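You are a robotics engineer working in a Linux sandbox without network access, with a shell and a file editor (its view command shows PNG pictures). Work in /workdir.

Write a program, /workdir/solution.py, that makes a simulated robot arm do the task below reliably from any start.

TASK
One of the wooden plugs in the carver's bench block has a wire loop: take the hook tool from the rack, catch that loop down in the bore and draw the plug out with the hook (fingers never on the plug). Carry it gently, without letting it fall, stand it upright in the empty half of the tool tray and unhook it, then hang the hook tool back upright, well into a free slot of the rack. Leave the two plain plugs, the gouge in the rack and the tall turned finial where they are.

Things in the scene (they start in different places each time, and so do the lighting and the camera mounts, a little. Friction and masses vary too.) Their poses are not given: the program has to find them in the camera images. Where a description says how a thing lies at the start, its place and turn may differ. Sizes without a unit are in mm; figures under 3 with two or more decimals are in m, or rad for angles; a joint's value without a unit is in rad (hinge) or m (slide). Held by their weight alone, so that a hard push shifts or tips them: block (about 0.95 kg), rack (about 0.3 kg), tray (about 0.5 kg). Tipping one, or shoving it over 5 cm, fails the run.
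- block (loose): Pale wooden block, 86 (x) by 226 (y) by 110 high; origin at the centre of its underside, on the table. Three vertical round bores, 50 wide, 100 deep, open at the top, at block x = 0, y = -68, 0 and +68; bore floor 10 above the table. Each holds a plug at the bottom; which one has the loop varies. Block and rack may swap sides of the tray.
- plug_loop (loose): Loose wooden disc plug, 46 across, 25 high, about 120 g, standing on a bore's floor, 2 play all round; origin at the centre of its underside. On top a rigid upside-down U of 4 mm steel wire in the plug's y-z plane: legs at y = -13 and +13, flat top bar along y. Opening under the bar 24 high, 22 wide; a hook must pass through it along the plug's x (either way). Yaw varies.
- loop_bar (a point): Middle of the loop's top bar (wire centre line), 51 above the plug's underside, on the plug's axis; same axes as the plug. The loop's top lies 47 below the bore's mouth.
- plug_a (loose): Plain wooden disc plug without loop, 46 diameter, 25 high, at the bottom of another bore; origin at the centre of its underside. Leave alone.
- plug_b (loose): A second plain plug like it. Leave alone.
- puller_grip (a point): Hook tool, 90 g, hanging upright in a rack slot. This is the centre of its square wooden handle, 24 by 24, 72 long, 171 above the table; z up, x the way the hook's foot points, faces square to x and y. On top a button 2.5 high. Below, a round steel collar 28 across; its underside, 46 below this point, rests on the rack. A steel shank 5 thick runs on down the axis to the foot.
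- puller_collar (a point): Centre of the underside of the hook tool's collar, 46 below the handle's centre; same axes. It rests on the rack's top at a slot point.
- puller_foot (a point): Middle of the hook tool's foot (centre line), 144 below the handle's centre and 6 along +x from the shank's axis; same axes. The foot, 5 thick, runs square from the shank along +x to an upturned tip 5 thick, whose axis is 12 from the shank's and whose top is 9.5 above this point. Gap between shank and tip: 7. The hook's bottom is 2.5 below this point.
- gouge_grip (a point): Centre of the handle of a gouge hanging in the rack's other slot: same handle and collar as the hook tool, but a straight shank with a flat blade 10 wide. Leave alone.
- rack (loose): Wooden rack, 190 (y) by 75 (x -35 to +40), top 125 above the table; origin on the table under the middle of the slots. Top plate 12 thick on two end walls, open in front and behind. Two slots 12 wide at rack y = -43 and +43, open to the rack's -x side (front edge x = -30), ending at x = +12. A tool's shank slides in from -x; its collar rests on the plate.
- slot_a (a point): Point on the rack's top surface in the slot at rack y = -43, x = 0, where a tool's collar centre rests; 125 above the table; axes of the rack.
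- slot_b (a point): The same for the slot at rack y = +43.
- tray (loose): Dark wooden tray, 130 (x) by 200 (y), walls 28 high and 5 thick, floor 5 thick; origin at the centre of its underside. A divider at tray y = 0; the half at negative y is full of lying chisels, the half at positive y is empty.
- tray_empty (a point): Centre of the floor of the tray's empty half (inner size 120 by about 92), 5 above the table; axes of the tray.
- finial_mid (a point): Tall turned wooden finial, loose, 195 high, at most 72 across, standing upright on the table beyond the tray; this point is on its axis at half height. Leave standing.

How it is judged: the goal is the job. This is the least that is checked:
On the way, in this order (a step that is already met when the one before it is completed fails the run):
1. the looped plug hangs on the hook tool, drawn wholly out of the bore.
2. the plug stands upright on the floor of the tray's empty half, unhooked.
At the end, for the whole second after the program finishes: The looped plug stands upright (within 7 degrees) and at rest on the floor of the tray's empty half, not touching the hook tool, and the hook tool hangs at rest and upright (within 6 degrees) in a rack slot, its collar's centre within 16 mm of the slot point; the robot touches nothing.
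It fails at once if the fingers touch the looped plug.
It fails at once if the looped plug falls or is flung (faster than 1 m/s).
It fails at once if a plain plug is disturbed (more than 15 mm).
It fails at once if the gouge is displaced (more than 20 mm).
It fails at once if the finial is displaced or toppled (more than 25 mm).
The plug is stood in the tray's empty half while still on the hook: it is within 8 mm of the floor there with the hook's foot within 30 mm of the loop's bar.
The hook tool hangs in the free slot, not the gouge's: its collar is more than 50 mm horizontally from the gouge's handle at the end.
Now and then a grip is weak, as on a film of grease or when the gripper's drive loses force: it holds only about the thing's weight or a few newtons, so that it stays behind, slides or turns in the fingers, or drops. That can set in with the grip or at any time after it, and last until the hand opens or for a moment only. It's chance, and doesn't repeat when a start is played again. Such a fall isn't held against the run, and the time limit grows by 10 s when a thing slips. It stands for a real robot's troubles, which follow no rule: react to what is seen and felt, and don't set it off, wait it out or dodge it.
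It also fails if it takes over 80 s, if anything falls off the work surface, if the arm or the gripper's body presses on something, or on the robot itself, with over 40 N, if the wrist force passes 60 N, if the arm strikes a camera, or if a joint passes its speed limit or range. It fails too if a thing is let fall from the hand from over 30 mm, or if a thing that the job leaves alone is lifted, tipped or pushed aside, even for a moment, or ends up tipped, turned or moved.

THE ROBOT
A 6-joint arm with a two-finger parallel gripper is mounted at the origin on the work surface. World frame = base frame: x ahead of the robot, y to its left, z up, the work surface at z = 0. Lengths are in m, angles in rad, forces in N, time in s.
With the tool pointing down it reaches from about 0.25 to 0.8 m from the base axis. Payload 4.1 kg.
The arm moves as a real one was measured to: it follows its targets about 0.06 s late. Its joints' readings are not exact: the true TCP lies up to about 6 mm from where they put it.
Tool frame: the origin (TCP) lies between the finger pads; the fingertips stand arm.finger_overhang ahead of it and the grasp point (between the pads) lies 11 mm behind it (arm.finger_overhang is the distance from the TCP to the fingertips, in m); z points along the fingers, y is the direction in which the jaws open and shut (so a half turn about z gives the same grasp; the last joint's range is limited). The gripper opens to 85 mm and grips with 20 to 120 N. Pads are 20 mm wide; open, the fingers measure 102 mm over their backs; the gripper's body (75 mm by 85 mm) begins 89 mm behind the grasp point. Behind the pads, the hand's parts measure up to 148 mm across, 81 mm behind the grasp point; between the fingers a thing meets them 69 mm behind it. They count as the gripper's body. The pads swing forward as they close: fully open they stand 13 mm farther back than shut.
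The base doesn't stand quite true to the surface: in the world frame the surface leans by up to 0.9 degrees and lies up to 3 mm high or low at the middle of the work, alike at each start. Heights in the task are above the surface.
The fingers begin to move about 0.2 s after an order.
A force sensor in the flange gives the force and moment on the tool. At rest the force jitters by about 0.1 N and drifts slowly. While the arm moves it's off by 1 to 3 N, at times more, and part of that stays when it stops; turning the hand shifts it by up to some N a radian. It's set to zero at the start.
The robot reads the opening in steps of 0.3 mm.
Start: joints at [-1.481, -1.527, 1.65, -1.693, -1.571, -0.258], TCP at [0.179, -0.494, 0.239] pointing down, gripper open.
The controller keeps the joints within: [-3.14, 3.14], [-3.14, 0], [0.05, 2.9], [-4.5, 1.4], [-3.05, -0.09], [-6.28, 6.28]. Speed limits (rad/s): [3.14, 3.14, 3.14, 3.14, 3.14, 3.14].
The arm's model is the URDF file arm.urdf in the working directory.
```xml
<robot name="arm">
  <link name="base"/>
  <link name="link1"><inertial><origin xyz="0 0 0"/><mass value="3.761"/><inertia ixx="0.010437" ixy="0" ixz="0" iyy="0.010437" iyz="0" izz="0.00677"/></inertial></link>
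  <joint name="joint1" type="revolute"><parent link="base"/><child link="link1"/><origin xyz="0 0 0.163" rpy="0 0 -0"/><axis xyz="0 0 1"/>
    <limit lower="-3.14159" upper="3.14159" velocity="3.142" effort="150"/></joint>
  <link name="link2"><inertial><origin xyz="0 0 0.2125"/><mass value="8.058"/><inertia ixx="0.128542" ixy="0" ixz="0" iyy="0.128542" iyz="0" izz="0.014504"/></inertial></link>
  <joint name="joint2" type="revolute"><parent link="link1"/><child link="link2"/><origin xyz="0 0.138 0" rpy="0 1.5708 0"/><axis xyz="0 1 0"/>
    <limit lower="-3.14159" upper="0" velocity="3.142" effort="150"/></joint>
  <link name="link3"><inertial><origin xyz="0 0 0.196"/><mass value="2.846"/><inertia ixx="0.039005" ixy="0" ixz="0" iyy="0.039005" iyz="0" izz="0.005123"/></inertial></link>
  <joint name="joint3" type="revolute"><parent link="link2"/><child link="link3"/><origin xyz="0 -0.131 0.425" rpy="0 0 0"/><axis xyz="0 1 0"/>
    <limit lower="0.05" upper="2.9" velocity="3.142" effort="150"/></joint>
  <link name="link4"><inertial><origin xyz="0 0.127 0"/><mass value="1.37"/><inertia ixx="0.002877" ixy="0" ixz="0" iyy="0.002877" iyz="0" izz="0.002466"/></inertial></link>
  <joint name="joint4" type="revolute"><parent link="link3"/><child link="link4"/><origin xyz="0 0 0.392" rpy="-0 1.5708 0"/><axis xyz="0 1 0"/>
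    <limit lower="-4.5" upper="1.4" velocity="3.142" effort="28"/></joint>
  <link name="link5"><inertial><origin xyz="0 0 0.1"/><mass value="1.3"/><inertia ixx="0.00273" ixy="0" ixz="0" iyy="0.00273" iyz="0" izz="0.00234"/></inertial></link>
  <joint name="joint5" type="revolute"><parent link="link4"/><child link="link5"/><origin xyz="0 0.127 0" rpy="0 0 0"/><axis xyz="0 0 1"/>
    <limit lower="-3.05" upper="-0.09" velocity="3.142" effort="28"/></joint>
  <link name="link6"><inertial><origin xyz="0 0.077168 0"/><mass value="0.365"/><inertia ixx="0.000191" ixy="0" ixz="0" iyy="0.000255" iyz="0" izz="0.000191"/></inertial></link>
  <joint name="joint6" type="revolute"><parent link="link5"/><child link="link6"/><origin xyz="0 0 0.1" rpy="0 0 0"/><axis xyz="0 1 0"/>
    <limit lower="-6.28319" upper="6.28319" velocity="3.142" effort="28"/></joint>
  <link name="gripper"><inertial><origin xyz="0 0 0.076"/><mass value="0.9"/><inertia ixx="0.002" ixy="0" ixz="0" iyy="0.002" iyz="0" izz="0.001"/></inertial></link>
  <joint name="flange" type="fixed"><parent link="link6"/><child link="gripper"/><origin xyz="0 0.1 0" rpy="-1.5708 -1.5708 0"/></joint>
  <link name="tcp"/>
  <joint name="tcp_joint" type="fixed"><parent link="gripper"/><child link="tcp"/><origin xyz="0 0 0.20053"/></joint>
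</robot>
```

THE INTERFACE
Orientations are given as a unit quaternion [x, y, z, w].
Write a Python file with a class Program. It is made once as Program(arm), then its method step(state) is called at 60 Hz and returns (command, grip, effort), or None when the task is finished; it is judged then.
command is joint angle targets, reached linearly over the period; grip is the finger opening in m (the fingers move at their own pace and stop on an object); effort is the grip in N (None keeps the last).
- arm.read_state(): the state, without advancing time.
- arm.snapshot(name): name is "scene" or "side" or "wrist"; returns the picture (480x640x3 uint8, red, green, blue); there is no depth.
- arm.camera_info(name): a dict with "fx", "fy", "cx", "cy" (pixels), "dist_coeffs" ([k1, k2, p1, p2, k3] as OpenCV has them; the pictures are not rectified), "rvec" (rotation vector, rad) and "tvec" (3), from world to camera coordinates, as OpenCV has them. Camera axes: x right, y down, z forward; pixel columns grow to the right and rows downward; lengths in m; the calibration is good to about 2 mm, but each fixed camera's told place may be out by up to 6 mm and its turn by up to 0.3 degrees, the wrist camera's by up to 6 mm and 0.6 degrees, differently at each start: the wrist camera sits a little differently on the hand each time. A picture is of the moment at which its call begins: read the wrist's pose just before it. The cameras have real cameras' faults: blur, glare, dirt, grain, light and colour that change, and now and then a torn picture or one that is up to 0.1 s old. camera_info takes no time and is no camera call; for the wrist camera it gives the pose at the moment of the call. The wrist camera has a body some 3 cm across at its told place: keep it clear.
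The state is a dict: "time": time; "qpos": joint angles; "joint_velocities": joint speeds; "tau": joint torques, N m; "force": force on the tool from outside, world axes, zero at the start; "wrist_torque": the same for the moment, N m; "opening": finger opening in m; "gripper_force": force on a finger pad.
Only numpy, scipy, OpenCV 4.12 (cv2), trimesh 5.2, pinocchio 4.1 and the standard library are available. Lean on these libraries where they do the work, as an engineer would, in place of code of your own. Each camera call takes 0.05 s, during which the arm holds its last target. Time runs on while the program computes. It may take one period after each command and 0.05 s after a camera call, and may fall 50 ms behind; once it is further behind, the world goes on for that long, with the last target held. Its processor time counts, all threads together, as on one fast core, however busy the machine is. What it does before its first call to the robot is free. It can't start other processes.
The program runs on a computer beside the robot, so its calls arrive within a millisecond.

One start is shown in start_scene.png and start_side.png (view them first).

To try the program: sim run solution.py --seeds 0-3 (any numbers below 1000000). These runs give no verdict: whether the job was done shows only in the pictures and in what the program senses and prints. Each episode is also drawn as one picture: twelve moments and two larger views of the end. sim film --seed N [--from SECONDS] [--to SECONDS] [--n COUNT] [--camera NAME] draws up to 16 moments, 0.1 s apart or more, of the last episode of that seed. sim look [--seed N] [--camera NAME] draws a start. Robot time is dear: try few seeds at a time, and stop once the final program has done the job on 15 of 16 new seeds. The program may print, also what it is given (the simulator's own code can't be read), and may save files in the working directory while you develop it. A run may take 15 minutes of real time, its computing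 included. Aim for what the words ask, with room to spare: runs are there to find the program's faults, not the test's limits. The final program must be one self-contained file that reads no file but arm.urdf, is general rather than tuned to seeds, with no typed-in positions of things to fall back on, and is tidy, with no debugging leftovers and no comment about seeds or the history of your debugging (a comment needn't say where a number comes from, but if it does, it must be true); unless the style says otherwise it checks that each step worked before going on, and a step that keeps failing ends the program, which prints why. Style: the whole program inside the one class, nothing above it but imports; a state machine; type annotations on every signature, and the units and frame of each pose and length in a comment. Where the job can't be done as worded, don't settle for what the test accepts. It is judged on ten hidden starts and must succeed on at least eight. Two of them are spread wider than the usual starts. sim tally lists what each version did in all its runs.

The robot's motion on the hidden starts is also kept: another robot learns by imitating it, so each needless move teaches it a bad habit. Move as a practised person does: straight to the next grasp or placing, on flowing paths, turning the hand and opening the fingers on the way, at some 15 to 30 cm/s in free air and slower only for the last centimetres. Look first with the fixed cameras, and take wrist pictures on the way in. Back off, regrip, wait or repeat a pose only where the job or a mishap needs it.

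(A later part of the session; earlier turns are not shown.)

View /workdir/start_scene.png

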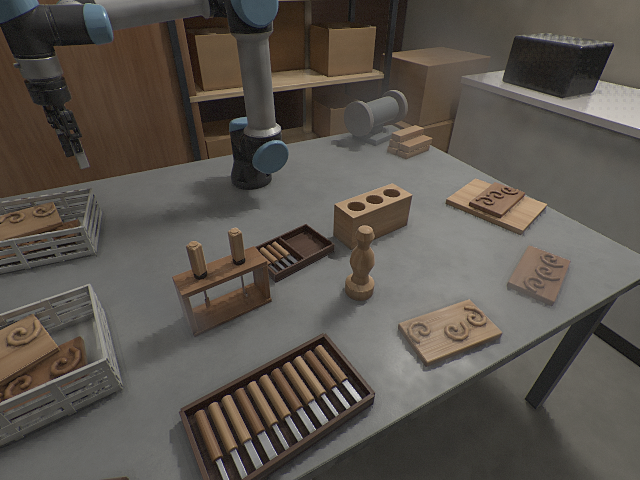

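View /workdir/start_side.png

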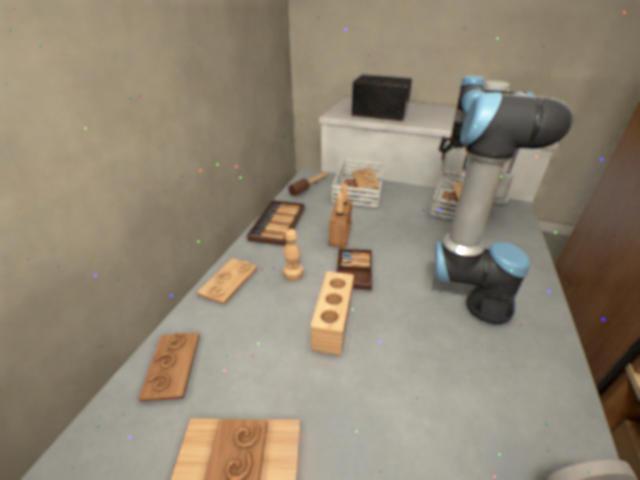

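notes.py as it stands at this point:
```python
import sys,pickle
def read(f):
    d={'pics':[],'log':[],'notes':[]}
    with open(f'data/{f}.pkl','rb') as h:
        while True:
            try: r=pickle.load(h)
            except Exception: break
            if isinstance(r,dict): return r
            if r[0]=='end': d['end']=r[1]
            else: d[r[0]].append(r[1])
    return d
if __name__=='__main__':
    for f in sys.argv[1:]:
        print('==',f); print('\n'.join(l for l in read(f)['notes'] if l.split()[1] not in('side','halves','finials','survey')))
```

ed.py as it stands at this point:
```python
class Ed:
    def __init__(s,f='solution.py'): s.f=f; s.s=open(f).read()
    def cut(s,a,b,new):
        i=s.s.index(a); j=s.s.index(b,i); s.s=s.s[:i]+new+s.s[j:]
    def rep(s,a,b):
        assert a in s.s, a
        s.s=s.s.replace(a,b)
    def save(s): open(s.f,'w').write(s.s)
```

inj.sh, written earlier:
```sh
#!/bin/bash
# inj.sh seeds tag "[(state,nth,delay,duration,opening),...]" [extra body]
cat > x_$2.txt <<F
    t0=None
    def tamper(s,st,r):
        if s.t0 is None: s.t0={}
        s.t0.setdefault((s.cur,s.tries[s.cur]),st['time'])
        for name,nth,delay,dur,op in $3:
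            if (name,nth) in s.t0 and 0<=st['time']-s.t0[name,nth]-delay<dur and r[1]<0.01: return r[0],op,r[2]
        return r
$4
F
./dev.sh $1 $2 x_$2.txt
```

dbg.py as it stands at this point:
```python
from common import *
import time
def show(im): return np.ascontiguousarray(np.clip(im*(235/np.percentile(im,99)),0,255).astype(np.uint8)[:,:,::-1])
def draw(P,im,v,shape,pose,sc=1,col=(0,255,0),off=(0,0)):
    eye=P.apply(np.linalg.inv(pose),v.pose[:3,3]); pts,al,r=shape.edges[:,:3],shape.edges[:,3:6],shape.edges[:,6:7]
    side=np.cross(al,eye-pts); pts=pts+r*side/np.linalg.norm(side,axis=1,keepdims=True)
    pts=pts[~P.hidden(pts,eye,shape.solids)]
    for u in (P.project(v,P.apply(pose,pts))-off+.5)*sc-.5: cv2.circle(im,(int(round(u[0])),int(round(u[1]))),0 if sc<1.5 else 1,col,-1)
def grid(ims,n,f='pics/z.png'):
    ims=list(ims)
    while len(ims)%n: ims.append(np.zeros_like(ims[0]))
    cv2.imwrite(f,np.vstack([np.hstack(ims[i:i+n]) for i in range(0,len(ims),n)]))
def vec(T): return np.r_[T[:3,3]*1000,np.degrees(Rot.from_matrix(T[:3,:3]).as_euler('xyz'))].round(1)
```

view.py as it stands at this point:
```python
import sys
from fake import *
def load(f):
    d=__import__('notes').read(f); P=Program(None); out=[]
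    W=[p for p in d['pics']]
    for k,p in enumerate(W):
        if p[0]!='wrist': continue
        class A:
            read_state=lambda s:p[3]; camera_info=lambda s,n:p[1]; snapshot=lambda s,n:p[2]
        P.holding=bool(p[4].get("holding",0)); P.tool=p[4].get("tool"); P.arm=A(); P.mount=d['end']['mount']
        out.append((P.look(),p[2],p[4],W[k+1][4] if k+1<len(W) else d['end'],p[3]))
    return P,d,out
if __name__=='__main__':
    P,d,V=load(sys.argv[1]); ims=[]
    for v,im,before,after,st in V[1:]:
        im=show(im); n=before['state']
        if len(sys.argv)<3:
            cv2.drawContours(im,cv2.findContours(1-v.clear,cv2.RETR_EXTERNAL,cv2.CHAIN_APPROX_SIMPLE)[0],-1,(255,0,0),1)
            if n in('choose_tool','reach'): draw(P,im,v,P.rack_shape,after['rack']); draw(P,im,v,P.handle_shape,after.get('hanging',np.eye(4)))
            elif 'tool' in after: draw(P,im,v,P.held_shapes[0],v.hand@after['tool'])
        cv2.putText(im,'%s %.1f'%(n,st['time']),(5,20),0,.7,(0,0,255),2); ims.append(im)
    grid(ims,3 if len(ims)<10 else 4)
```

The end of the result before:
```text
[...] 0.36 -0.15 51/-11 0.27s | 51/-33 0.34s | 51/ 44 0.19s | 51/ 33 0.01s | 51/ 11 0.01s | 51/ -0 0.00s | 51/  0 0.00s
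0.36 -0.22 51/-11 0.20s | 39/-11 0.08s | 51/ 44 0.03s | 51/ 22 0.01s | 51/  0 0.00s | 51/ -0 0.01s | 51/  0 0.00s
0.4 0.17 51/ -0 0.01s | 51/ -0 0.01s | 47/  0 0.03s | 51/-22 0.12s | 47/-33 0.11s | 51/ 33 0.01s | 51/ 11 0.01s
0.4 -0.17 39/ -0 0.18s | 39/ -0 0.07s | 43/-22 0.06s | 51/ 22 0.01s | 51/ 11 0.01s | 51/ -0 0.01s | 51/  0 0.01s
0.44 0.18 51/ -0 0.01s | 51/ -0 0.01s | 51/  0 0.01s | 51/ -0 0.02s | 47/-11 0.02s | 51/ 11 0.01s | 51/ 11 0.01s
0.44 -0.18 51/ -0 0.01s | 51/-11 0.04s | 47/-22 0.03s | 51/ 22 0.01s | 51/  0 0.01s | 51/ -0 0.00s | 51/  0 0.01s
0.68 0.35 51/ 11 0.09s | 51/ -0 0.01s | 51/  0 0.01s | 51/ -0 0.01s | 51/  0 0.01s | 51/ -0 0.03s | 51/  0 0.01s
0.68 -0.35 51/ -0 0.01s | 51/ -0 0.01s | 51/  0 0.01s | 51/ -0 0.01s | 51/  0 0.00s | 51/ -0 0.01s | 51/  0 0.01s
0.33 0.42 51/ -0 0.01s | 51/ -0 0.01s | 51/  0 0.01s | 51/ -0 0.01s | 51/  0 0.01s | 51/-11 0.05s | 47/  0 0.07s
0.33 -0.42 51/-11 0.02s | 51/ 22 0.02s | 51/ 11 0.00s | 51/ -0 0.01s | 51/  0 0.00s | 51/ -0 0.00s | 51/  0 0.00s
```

```bash
cd /workdir && sim run solution.py --seeds 100-103
```

```text
seed 100: ran (23.12 s, 0.61 s of it while the program computed)
  peaks (forces smoothed over 0.04 s; joint_speed as a share of its limit): {'wrist_N': 3.38, 'joint_speed': 0.56}
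  printed:
    Finished: the hook tool is back in its slot.
seed 101: ran (21.54 s, 0.49 s of it while the program computed)
  peaks (forces smoothed over 0.04 s; joint_speed as a share of its limit): {'wrist_N': 3.26, 'joint_speed': 0.63}
  printed:
    Finished: the hook tool is back in its slot.
seed 102: ran (24.55 s, 0.62 s of it while the program computed)
  peaks (forces smoothed over 0.04 s; joint_speed as a share of its limit): {'wrist_N': 3.11, 'joint_speed': 0.58}
  printed:
    Finished: the hook tool is back in its slot.
seed 103: ran (22.7 s, 0.62 s of it while the program computed)
  peaks (forces smoothed over 0.04 s; joint_speed as a share of its limit): {'wrist_N': 3.1, 'joint_speed': 0.63}
  printed:
    Finished: the hook tool is back in its slot.
seed 100 drawn, picture: /workdir/pics/film_44_100.png
seed 101 drawn, picture: /workdir/pics/film_44_101.png
seed 102 drawn, picture: /workdir/pics/film_44_102.png
seed 103 drawn, picture: /workdir/pics/film_44_103.png
4 run
```

View /workdir/pics/film_44_100.png

```bash
cd /workdir && cat > ends.py <<'E'
import sys,cv2,numpy as np
ims=[]
for f in sys.argv[1:]:
    im=cv2.imread(f); e=im[675:].copy(); cv2.putText(e,f.split('/')[-1],(5,440),0,.8,(0,0,255),2); ims.append(e)
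while len(ims)%2: ims.append(ims[0]*0)
cv2.imwrite('pics/z.png',np.vstack([np.hstack(ims[i:i+2]) for i in range(0,len(ims),2)]))
E
python3 ends.py pics/film_44_10*.png; sim tally | tail -3
```

View /workdir/pics/z.png

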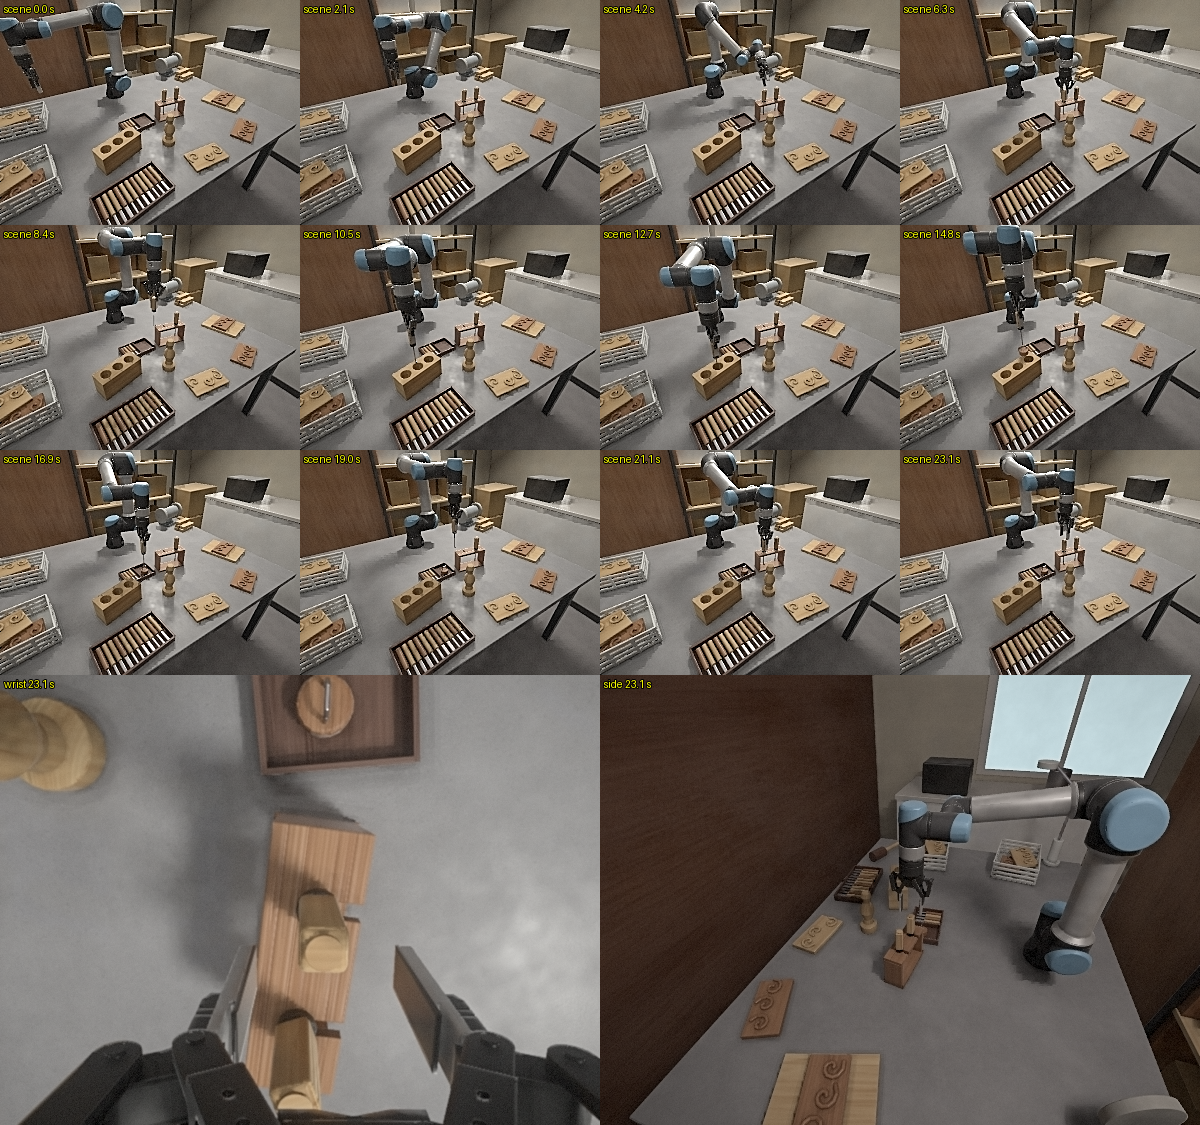

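```text
version 19, dev.py: 1 runs, on seeds 9; peak wrist force 22 N, highest fall 4 mm, largest shift of a thing to be left alone 0 mm
version 20, dev.py: 1 runs, on seeds 0; peak wrist force 3 N, highest fall 1 mm, largest shift of a thing to be left alone 0 mm
version 21, solution.py as it stands: 4 runs, on seeds 100-103; peak wrist force 3 N, highest fall 1 mm, largest shift of a thing to be left alone 0 mm
```

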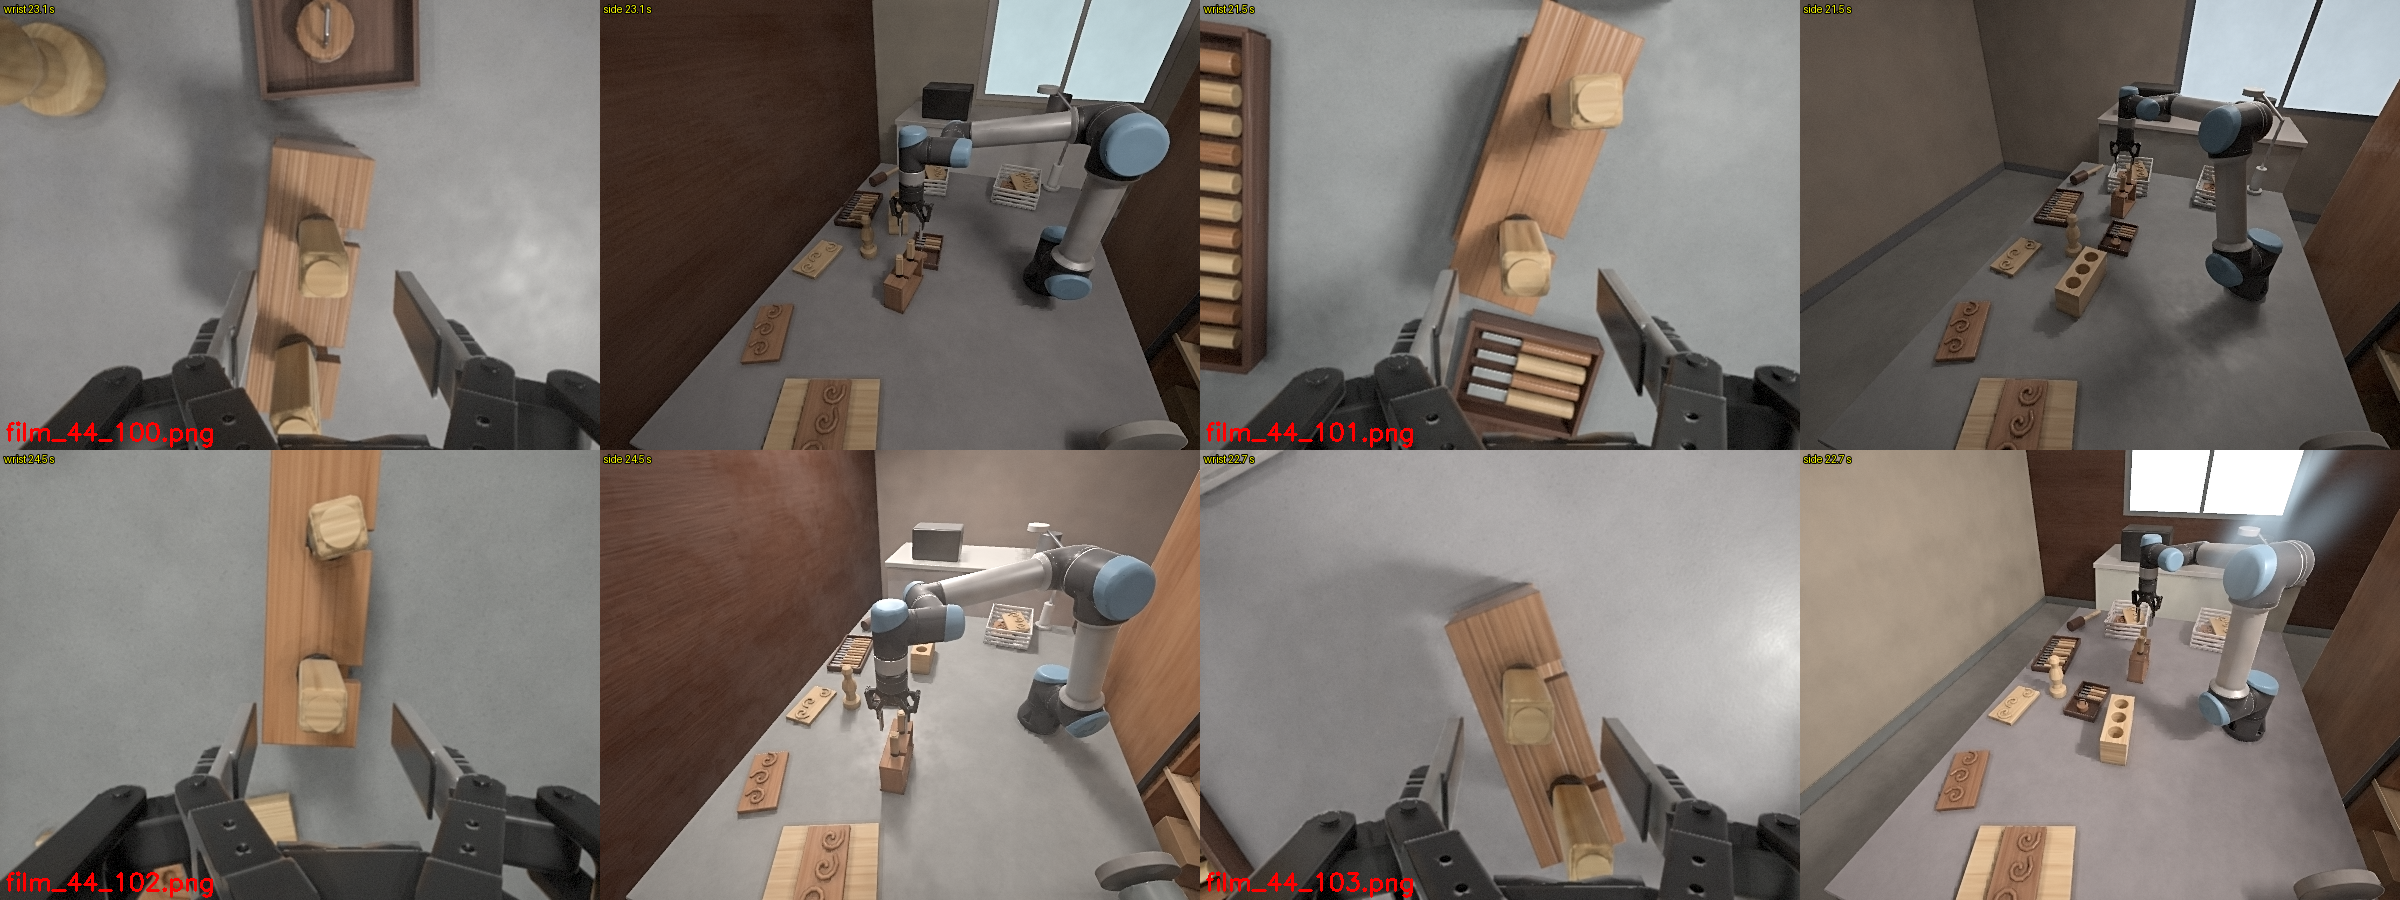

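```bash
cd /workdir && sim film --seed 102 --from 17 --to 24.5 --n 4 --camera scene; ./inj.sh 6 dg "[('unrack',1,0.0,0.4,0.025),('find_loop',1,1.0,0.3,0.028),('draw',1,0.0,1.3,0.028)]"; python3 notes.py dg_6 | cut -c1-170 | tail -n +20 | grep -v ' bar '
```

```text
picture: /workdir/pics/part_4_102.png
seed 6: ran (68.11 s, 3.66 s of it while the program computed)
  peaks (forces smoothed over 0.04 s; joint_speed as a share of its limit): {'wrist_N': 47.96, 'joint_speed': 0.58}
  printed:
    CHOOSE_TOOL: hook and gouge cannot be told apart from here; on to CHOOSE_TOOL.
    UNRACK: the tool slid in the fingers; on to GRASP.
    The hook tool dropped in FIND_LOOP.
    PICK_UP: the hand met something; on to RECOVER.
    PICK_UP: the hand met something; on to RECOVER.
    The hook tool dropped in PICK_UP.
    CATCH: the hook met something on the way down; on to CATCH.
    CATCH: the hook met something on the way down; on to CATCH.
    CATCH: the hook met something on the way down; on to CATCH.
    CATCH: the hook met something on the way down; on to CATCH.
    CATCH: the hook met something on the way down; on to CATCH.
    Stopped in CATCH: this step keeps failing.
seed 6 drawn, picture: /workdir/pics/film_45_6.png
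1 run
10.07 find_loop -----
11.68 find_loop halt [3.07, -1.72, -0.1]
11.68 recover -----
14.02 recover found [425.2, -48.7, 7.7, 131.3, 87.7, -61.2]
14.02 pick_up -----
17.45 pick_up halt [-14.3, -1.03, 56.15]
17.60 recover -----
21.18 recover found [424.6, -48.5, 7.2, -176.5, 86.8, -9.1]
21.18 pick_up -----
23.89 pick_up halt [-12.24, -2.12, 50.9]
24.04 recover -----
27.62 recover found [424.7, -48.0, 9.0, -156.5, 87.9, 10.5]
27.62 pick_up -----
32.92 pick_up halt [1.11, -7.64, -0.1]
32.92 recover -----
36.43 recover found None
39.21 recover found [422.9, -48.3, 26.4, -26.0, 73.2, 141.9]
39.21 pick_up -----
50.98 hang rack [621.5, 185.7, -6.0, -0.4, -0.7, -29.3] 0.63
50.98 hang -----
52.42 hang halt [-2.25, -1.29, 3.27]
53.33 reach -----
55.30 reach rack [621.4, 186.1, -4.7, -0.4, -0.7, -29.1] 0.71
55.30 reach hanging [-5.6, 46.9, 171.2, -0.0, 0.0, 4.7] 0.46
55.30 grasp -----
56.43 unrack -----
56.88 unrack slide 0.31 [2.6, 0.0, -18.0, 179.5, 0.0, -90.0] 23.40
57.43 find_loop -----
59.53 find_loop block [464.6, -201.1, -2.8, -0.0, -0.0, -7.5] 0.67
59.53 find_loop held [2.6, -0.0, -18.4, -179.9, -0.1, -90.0] 0.47
59.53 find_loop foot [0.02, 0.0, 0.1, 0.04] [0.0, 0.0, -0.0, -0.0]
59.53 catch -----
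60.57 catch block [464.4, -200.7, -3.7, -0.1, -0.1, -7.4] 0.68
60.57 catch held [2.7, -0.1, -19.0, -179.2, -0.4, -90.0] 0.47
60.57 catch foot [0.01, 0.0, 0.36, 0.07] [0.02, 0.0, 0.1, 0.04]
61.00 catch halt [0.85, -5.36, 11.32]
61.90 catch block [464.8, -201.2, -3.6, -0.1, -0.4, -7.4] 0.66
61.90 catch held [2.8, -0.1, -19.5, -179.0, -0.6, -90.0] 0.44
61.90 catch foot [0.02, 0.0, 0.36, 0.09] [-0.98, 0.0, 0.43, 0.04]
62.30 catch halt [1.22, -2.52, 27.78]
63.20 catch block [465.0, -201.3, -3.8, -0.2, -0.5, -7.4] 0.67
63.20 catch held [2.7, -0.1, -19.3, -179.2, -0.8, -90.0] 0.46
63.20 catch foot [0.01, 0.0, 0.35, 0.11] [-1.98, 0.0, 0.75, 0.04]
63.58 catch halt [0.24, -5.1, 16.41]
64.48 catch block [465.1, -201.4, -3.7, -0.2, -0.6, -7.4] 0.65
64.48 catch held [2.8, -0.2, -20.3, -178.8, -1.1, -90.0] 0.44
64.48 catch foot [0.01, 0.0, 0.34, 0.0] [-2.98, 0.0, 1.02, 0.04]
64.88 catch halt [2.74, 1.4, 45.91]
65.78 catch block [465.1, -201.3, -3.7, -0.3, -0.6, -7.4] 0.67
65.78 catch held [2.9, -0.2, -21.2, -178.5, -1.2, -90.0] 0.40
65.78 catch held [2.6, -0.1, -19.3, 179.5, -0.9, -89.9] 0.57
65.78 catch foot [0.03, 0.0, 0.22, 0.0] [-3.98, 0.0, 1.28, 0.04]
66.36 catch halt [2.51, -3.33, 8.18]
66.81 catch -----
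```

```bash
cd /workdir && python3 - <<'E'
from ed import Ed
e=Ed('view.py')
e.rep('P.tool=p[4].get("tool");','P.tool=p[4].get("tool"); P.quarter=int(p[4].get("quarter",0));')
e.rep("after.get('hanging',np.eye(4))","after.get('loose_tool',np.eye(4))")
e.rep("elif 'tool' in after: draw(P,im,v,P.held_shapes[0],v.hand@after['tool'])","elif n in('recover','pick_up'): draw(P,im,v,P.tool_shape,after['loose_tool'])\n            elif 'tool' in after: draw(P,im,v,P.held_shapes[int(after['quarter'])],v.hand@after['tool'])")
e.rep("V[1:]:","V[int(__import__('os').environ.get('A',1)):int(__import__('os').environ.get('B',99))]:")
e.save()
E
A=8 B=28 python3 view.py dg_6; python3 notes.py dg_6 | grep -E ' bar |blade|locate'; sim film --seed 6 --from 16.5 --to 35 --n 16 --camera side
```

View /workdir/pics/z.png

View /workdir/pics/part_4_102.png

```text
4.32 choose_tool blade -0.01
4.32 choose_tool blade -0.76
5.23 choose_tool blade 2.49
5.23 choose_tool blade 0.02
59.53 find_loop bar 0.08
59.53 find_loop bar 0.06
59.53 find_loop bar 0.35
60.57 catch bar 0.37
61.90 catch bar 0.39
63.20 catch bar 0.40
64.48 catch bar 0.38
65.78 catch bar 0.37
picture: /workdir/pics/part_5_6.png
```

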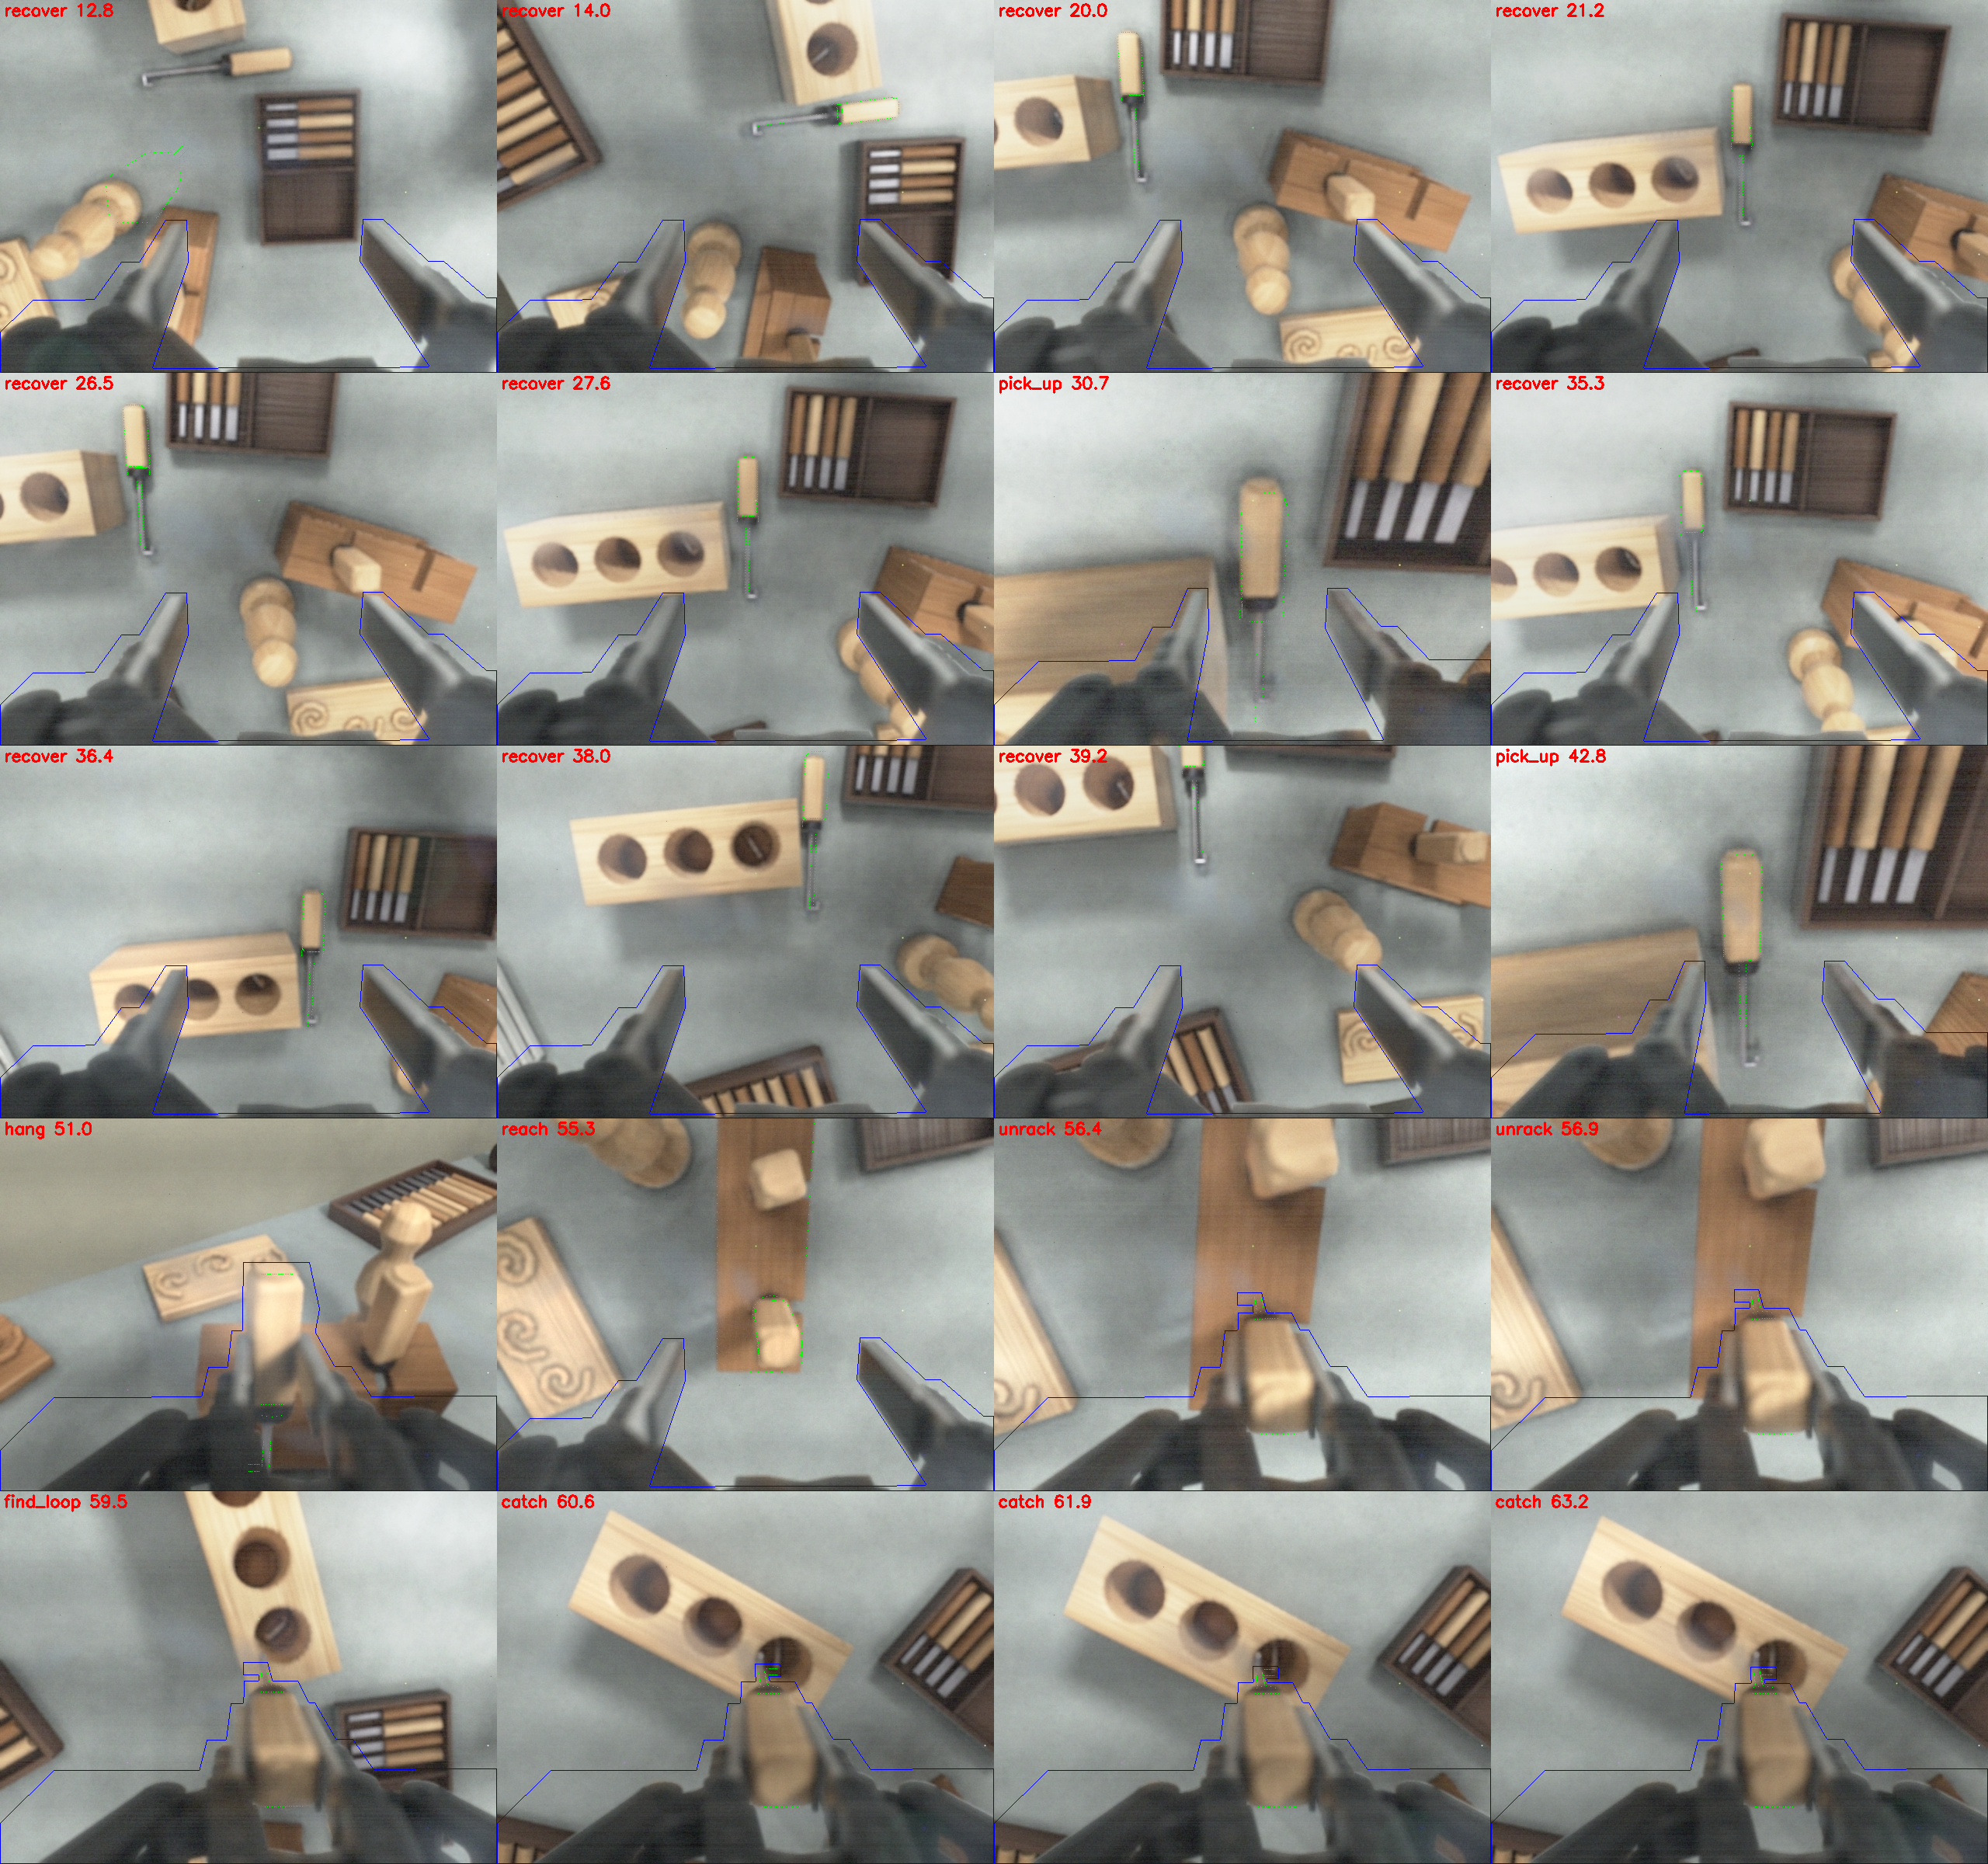

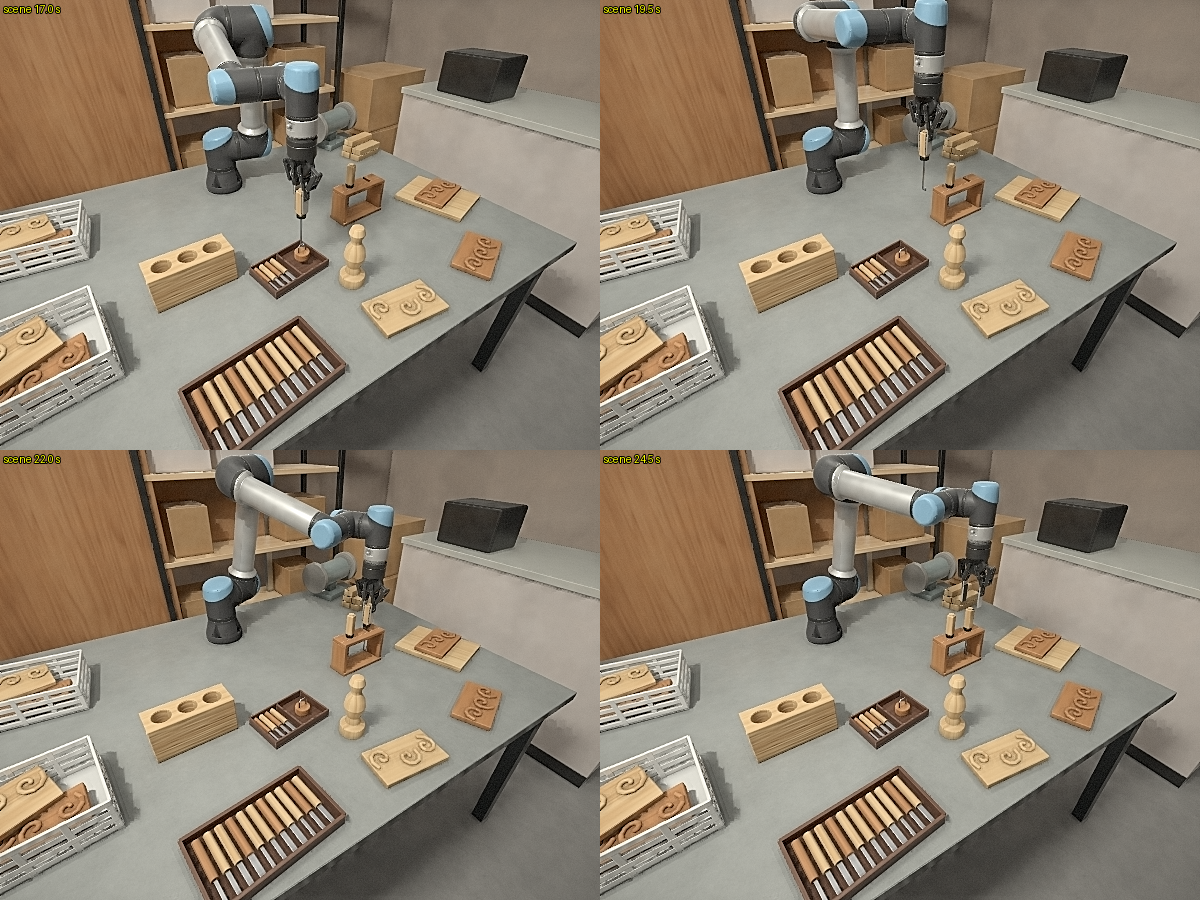

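View /workdir/pics/part_5_6.png

```bash
cd /workdir && python3 - <<'E'
from view import *
P,d,V=load('dg_6')
for st,q,g,cur in d['log'][::5]:
    if 30.5<st['time']<33 or 42.6<st['time']<45.5 or 17.3<st['time']<17.5: print('%.2f'%st['time'],cur,vec(P.forward(st['qpos'])),np.round(st['force'],1),'%.1f'%(st['opening']*1e3),g,round(st['gripper_force'],1))
for v,im,b,a,st in V:
    if b['state']=='pick_up': print(vec(b['loose_tool']),b['loose_tool'][:3,2].round(2),vec(a['loose_tool']),a['loose_tool'][:3,2].round(2),vec(a['tool']),vec(b['block']))
E
```

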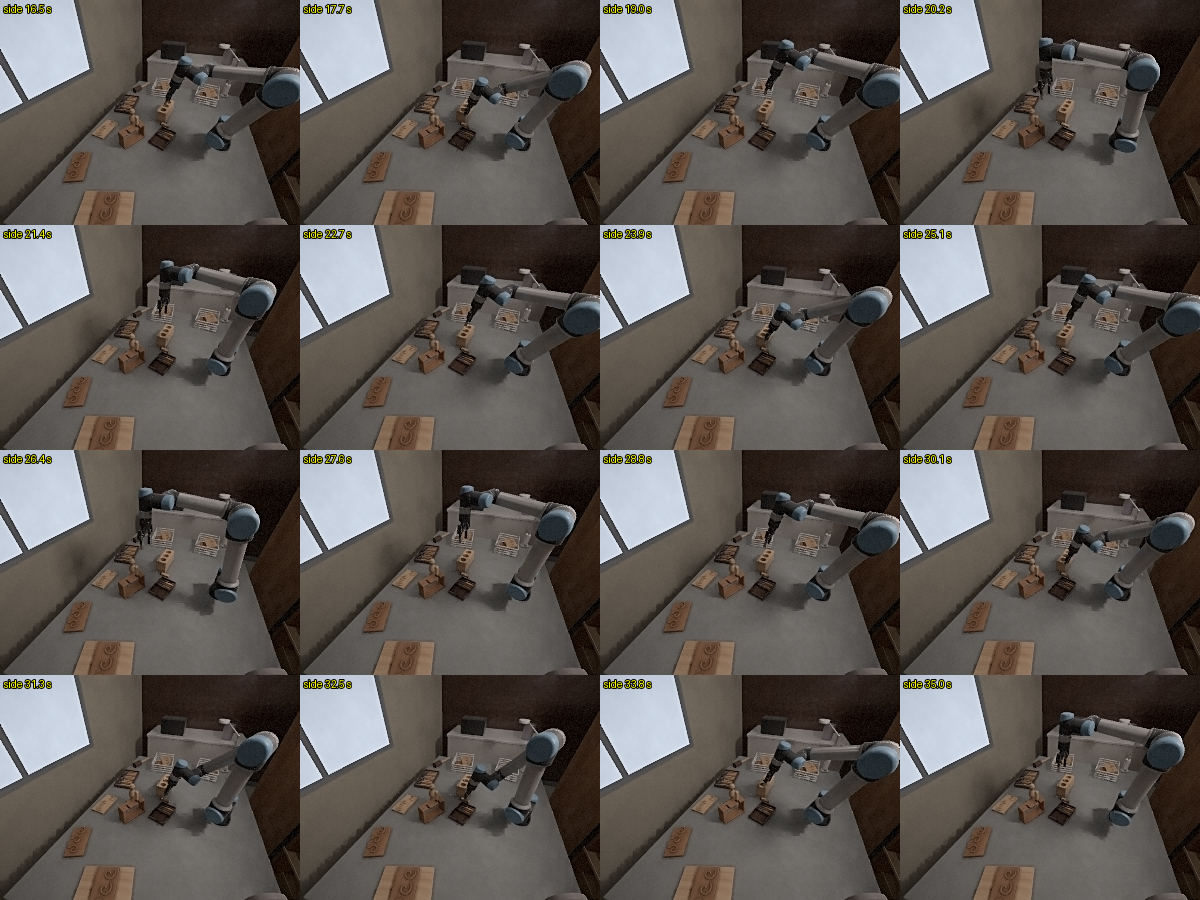

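```text
17.35 pick_up [ 433.1  -50.8  114.9 -178.2   16.5  167.9] [ 0.8 -8.   1.3] 60.0 0.06 0.0
17.43 pick_up [ 433.1  -50.8  103.3 -178.2   16.5  167.9] [-0.2 -6.9  3.2] 60.0 0.06 2.1
30.57 pick_up [432.6 -49.6  70.4 179.1  16.9 166.8] [ 0.7 -8.5  1.2] 60.0 0.06 0.0
30.65 pick_up [432.6 -49.6  69.9 179.1  16.9 166.8] [ 0.5 -8.5  1.1] 60.0 0.06 0.0
30.78 pick_up [432.7 -49.6  70.  179.1  16.9 166.8] [ 0.9 -8.4  1.6] 60.0 0.046 0.0
30.87 pick_up [432.8 -49.7  69.8 179.1  16.9 166.8] [ 0.6 -8.3  2.1] 60.0 0.046 0.0
30.95 pick_up [432.8 -49.7  68.4 179.2  16.9 166.8] [ 0.6 -8.8  2.1] 60.0 0.046 0.0
31.03 pick_up [432.8 -49.7  64.7 179.2  16.9 166.8] [ 1.1 -8.4  1.9] 51.6 0.046 0.0
31.12 pick_up [432.7 -49.7  59.8 179.3  16.8 166.9] [ 1.  -8.8  1. ] 46.0 0.046 0.0
31.20 pick_up [432.6 -49.8  54.7 179.3  16.8 166.9] [ 1.1 -8.3  1.5] 46.0 0.046 0.0
31.28 pick_up [432.6 -49.8  49.7 179.4  16.7 167. ] [ 0.6 -8.2  2. ] 46.0 0.046 0.0
31.37 pick_up [432.5 -49.8  44.7 179.4  16.7 167. ] [ 0.6 -8.2  1.3] 46.0 0.046 0.0
31.45 pick_up [432.5 -49.9  39.7 179.5  16.6 167.1] [ 0.8 -7.8  1.9] 46.0 0.046 0.0
31.53 pick_up [432.4 -49.9  34.7 179.6  16.6 167.1] [-0.  -9.5  1.7] 46.0 0.046 0.0
31.62 pick_up [432.4 -50.   29.7 179.6  16.5 167.1] [ 0.5 -8.5  1.2] 46.0 0.046 0.0
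31.70 pick_up [432.3 -50.   24.7 179.7  16.5 167.2] [ 0.2 -8.3  1.5] 46.0 0.046 0.0
31.78 pick_up [432.3 -50.   19.7 179.8  16.5 167.2] [ 0.4 -9.   1.5] 46.0 0.046 0.0
31.87 pick_up [432.2 -50.1  14.7 179.8  16.4 167.3] [ 1.1 -8.6  1.5] 46.0 0.046 0.0
31.95 pick_up [432.2 -50.1  10.7 179.9  16.4 167.3] [ 0.2 -8.6  1.1] 46.0 0.046 0.0
32.03 pick_up [432.1 -50.1   8.7 179.9  16.3 167.3] [ 1.1 -8.   1.1] 46.0 0.0 0.0
32.12 pick_up [432.1 -50.1   8.4 179.9  16.3 167.3] [ 0.7 -8.2  2.1] 46.0 0.0 0.0
32.20 pick_up [432.2 -50.1   8.5 179.9  16.3 167.3] [ 0.8 -8.3  2.1] 46.0 0.0 0.0
32.28 pick_up [432.2 -50.1   8.5 179.9  16.3 167.3] [ 0.8 -8.5  1.7] 35.0 0.0 0.0
32.37 pick_up [432.2 -50.1   8.5 179.9  16.3 167.3] [-2.  -7.9 11. ] 22.9 0.0 18.7
32.45 pick_up [432.4 -50.2   8.7 179.9  16.4 167.3] [ 1.  -8.4  4.3] 22.1 0.0 31.0
32.53 pick_up [432.4 -50.2   8.7 179.9  16.4 167.3] [ 0.9 -8.7  3. ] 22.1 0.0 30.9
32.62 pick_up [432.  -50.1   9.4 179.9  16.3 167.3] [ 0.4 -8.1  0.7] 23.7 0.0 6.2
32.70 pick_up [432.  -50.   12.9 179.9  16.3 167.3] [ 1.2 -8.5 -0.3] 23.7 0.0 3.6
32.78 pick_up [432.  -50.1  19.7 179.9  16.3 167.3] [ 1.2 -7.9 -0.6] 23.7 0.0 2.6
32.87 pick_up [432.1 -50.1  28.  179.9  16.3 167.3] [ 1.  -7.4  0.2] 23.7 0.0 1.1
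32.95 recover [432.5 -50.2  35.8 179.9  16.4 167.3] [ 1.5 -7.3  9.7] 7.8 0.085 0.0
42.65 pick_up [430.5 -48.5  88.9 172.4  14.6 165. ] [ 1.4 -8.7  1.2] 60.0 0.06 0.0
42.73 pick_up [430.6 -48.5  87.8 172.4  14.6 165. ] [ 1.5 -8.4  0.7] 60.0 0.06 0.0
42.82 pick_up [430.6 -48.6  87.7 172.4  14.7 165. ] [ 1.4 -8.3  0.7] 60.0 0.06 0.0
42.95 pick_up [430.6 -48.6  87.8 172.4  14.7 165. ] [ 1.2 -8.5  1.1] 60.0 0.046 0.0
43.03 pick_up [430.7 -48.6  87.  172.4  14.7 165. ] [ 1.5 -8.1  1.3] 60.0 0.046 0.0
43.12 pick_up [430.7 -48.6  84.2 172.4  14.7 165.1] [ 0.8 -8.3  1.8] 56.5 0.046 0.0
43.20 pick_up [430.7 -48.6  79.6 172.4  14.7 165.1] [ 0.5 -7.9  1.3] 46.3 0.046 0.0
43.28 pick_up [430.6 -48.6  74.5 172.4  14.6 165.2] [ 1.  -8.1  1.1] 46.0 0.046 0.0
43.37 pick_up [430.6 -48.6  69.5 172.4  14.6 165.2] [ 1.5 -8.2  0.7] 46.0 0.046 0.0
43.45 pick_up [430.6 -48.7  64.5 172.4  14.6 165.3] [ 1.1 -8.1  0.9] 46.0 0.046 0.0
43.53 pick_up [430.6 -48.7  59.5 172.3  14.6 165.3] [ 1.  -8.3  0.7] 46.0 0.046 0.0
43.62 pick_up [430.6 -48.7  54.5 172.3  14.6 165.4] [ 0.7 -7.9  0.9] 46.0 0.046 0.0
43.70 pick_up [430.5 -48.7  49.5 172.3  14.6 165.4] [ 1.3 -7.7  1.4] 46.0 0.046 0.0
43.78 pick_up [430.5 -48.7  44.5 172.3  14.6 165.5] [ 1.1 -7.8  0.7] 46.0 0.046 0.0
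43.87 pick_up [430.5 -48.8  39.5 172.3  14.6 165.5] [ 0.8 -8.   0.9] 46.0 0.046 0.0
43.95 pick_up [430.5 -48.8  34.5 172.2  14.6 165.6] [ 1.  -8.7  0.9] 46.0 0.046 0.0
44.03 pick_up [430.5 -48.8  29.5 172.2  14.6 165.6] [ 1.2 -8.5  0.7] 46.0 0.046 0.0
44.12 pick_up [430.5 -48.8  24.5 172.2  14.6 165.7] [ 0.9 -7.8  0.8] 46.0 0.046 0.0
44.20 pick_up [430.4 -48.8  20.4 172.2  14.6 165.7] [ 1.  -8.2  1. ] 46.0 0.046 0.0
44.28 pick_up [430.3 -48.8  18.4 172.2  14.6 165.7] [ 1.  -7.9 -0.1] 46.0 0.0 0.0
44.37 pick_up [430.4 -48.8  18.1 172.2  14.6 165.8] [ 0.8 -8.1  0.5] 46.0 0.0 0.0
44.45 pick_up [430.4 -48.8  18.2 172.2  14.6 165.8] [ 0.7 -8.   0.6] 46.0 0.0 0.0
44.53 pick_up [430.5 -48.8  18.2 172.2  14.6 165.8] [ 1.  -8.2  0.5] 35.0 0.0 0.0
44.62 pick_up [430.5 -48.8  18.3 172.2  14.6 165.8] [-1.1 -7.5 10.2] 22.9 0.0 21.1
44.70 pick_up [430.7 -48.9  18.5 172.2  14.6 165.8] [ 0.8 -7.6  4.5] 22.1 0.0 29.2
44.78 pick_up [430.7 -48.9  18.5 172.2  14.6 165.8] [ 1.5 -7.7  3.5] 22.1 0.0 29.1
44.87 pick_up [430.4 -48.8  19.1 172.2  14.6 165.8] [ 1.6 -8.3 -1.2] 22.1 0.0 28.7
44.95 pick_up [430.2 -48.7  22.6 172.2  14.5 165.7] [ 0.7 -8.  -0.8] 22.1 0.0 28.7
45.03 pick_up [430.2 -48.7  29.4 172.2  14.5 165.7] [ 1.3 -8.4 -1.1] 22.1 0.0 28.7
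45.12 pick_up [430.4 -48.8  37.7 172.2  14.6 165.8] [ 1.2 -8.9 -0.7] 22.1 0.0 28.7
45.20 pick_up [430.4 -48.8  46.1 172.2  14.6 165.8] [ 1.1 -7.9 -0.8] 22.1 0.0 28.7
45.28 pick_up [430.4 -48.8  54.5 172.2  14.6 165.8] [ 1.5 -8.3 -1.4] 22.1 0.0 28.7
45.37 pick_up [430.4 -48.8  62.8 172.2  14.6 165.8] [ 0.3 -8.4 -1.2] 22.1 0.0 28.7
45.45 pick_up [430.4 -48.8  70.8 172.2  14.6 165.8] [ 1.3 -8.1 -1.1] 22.1 0.0 28.7
[ 424.7  -48.     9.  -156.5   87.9   10.5] [-0.97  0.22 -0.03] [ 424.2  -48.3   32.2   91.3    0.1 -102.7] [-0.98  0.22 -0.02] [   8.1    0.    -1.4 -105.     0.   -90. ] [ 463.6 -202.    -2.3    0.     0.    -6.8]
[422.9 -48.3  26.4 -26.   73.2 141.9] [-0.95  0.19  0.26] [422.7 -48.7  16.8 -26.8  73.  142. ] [-0.95  0.17  0.26] [   7.7    0.    -0.7 -120.     0.   -90. ] [ 463.6 -202.    -2.3    0.     0.    -6.8]
```

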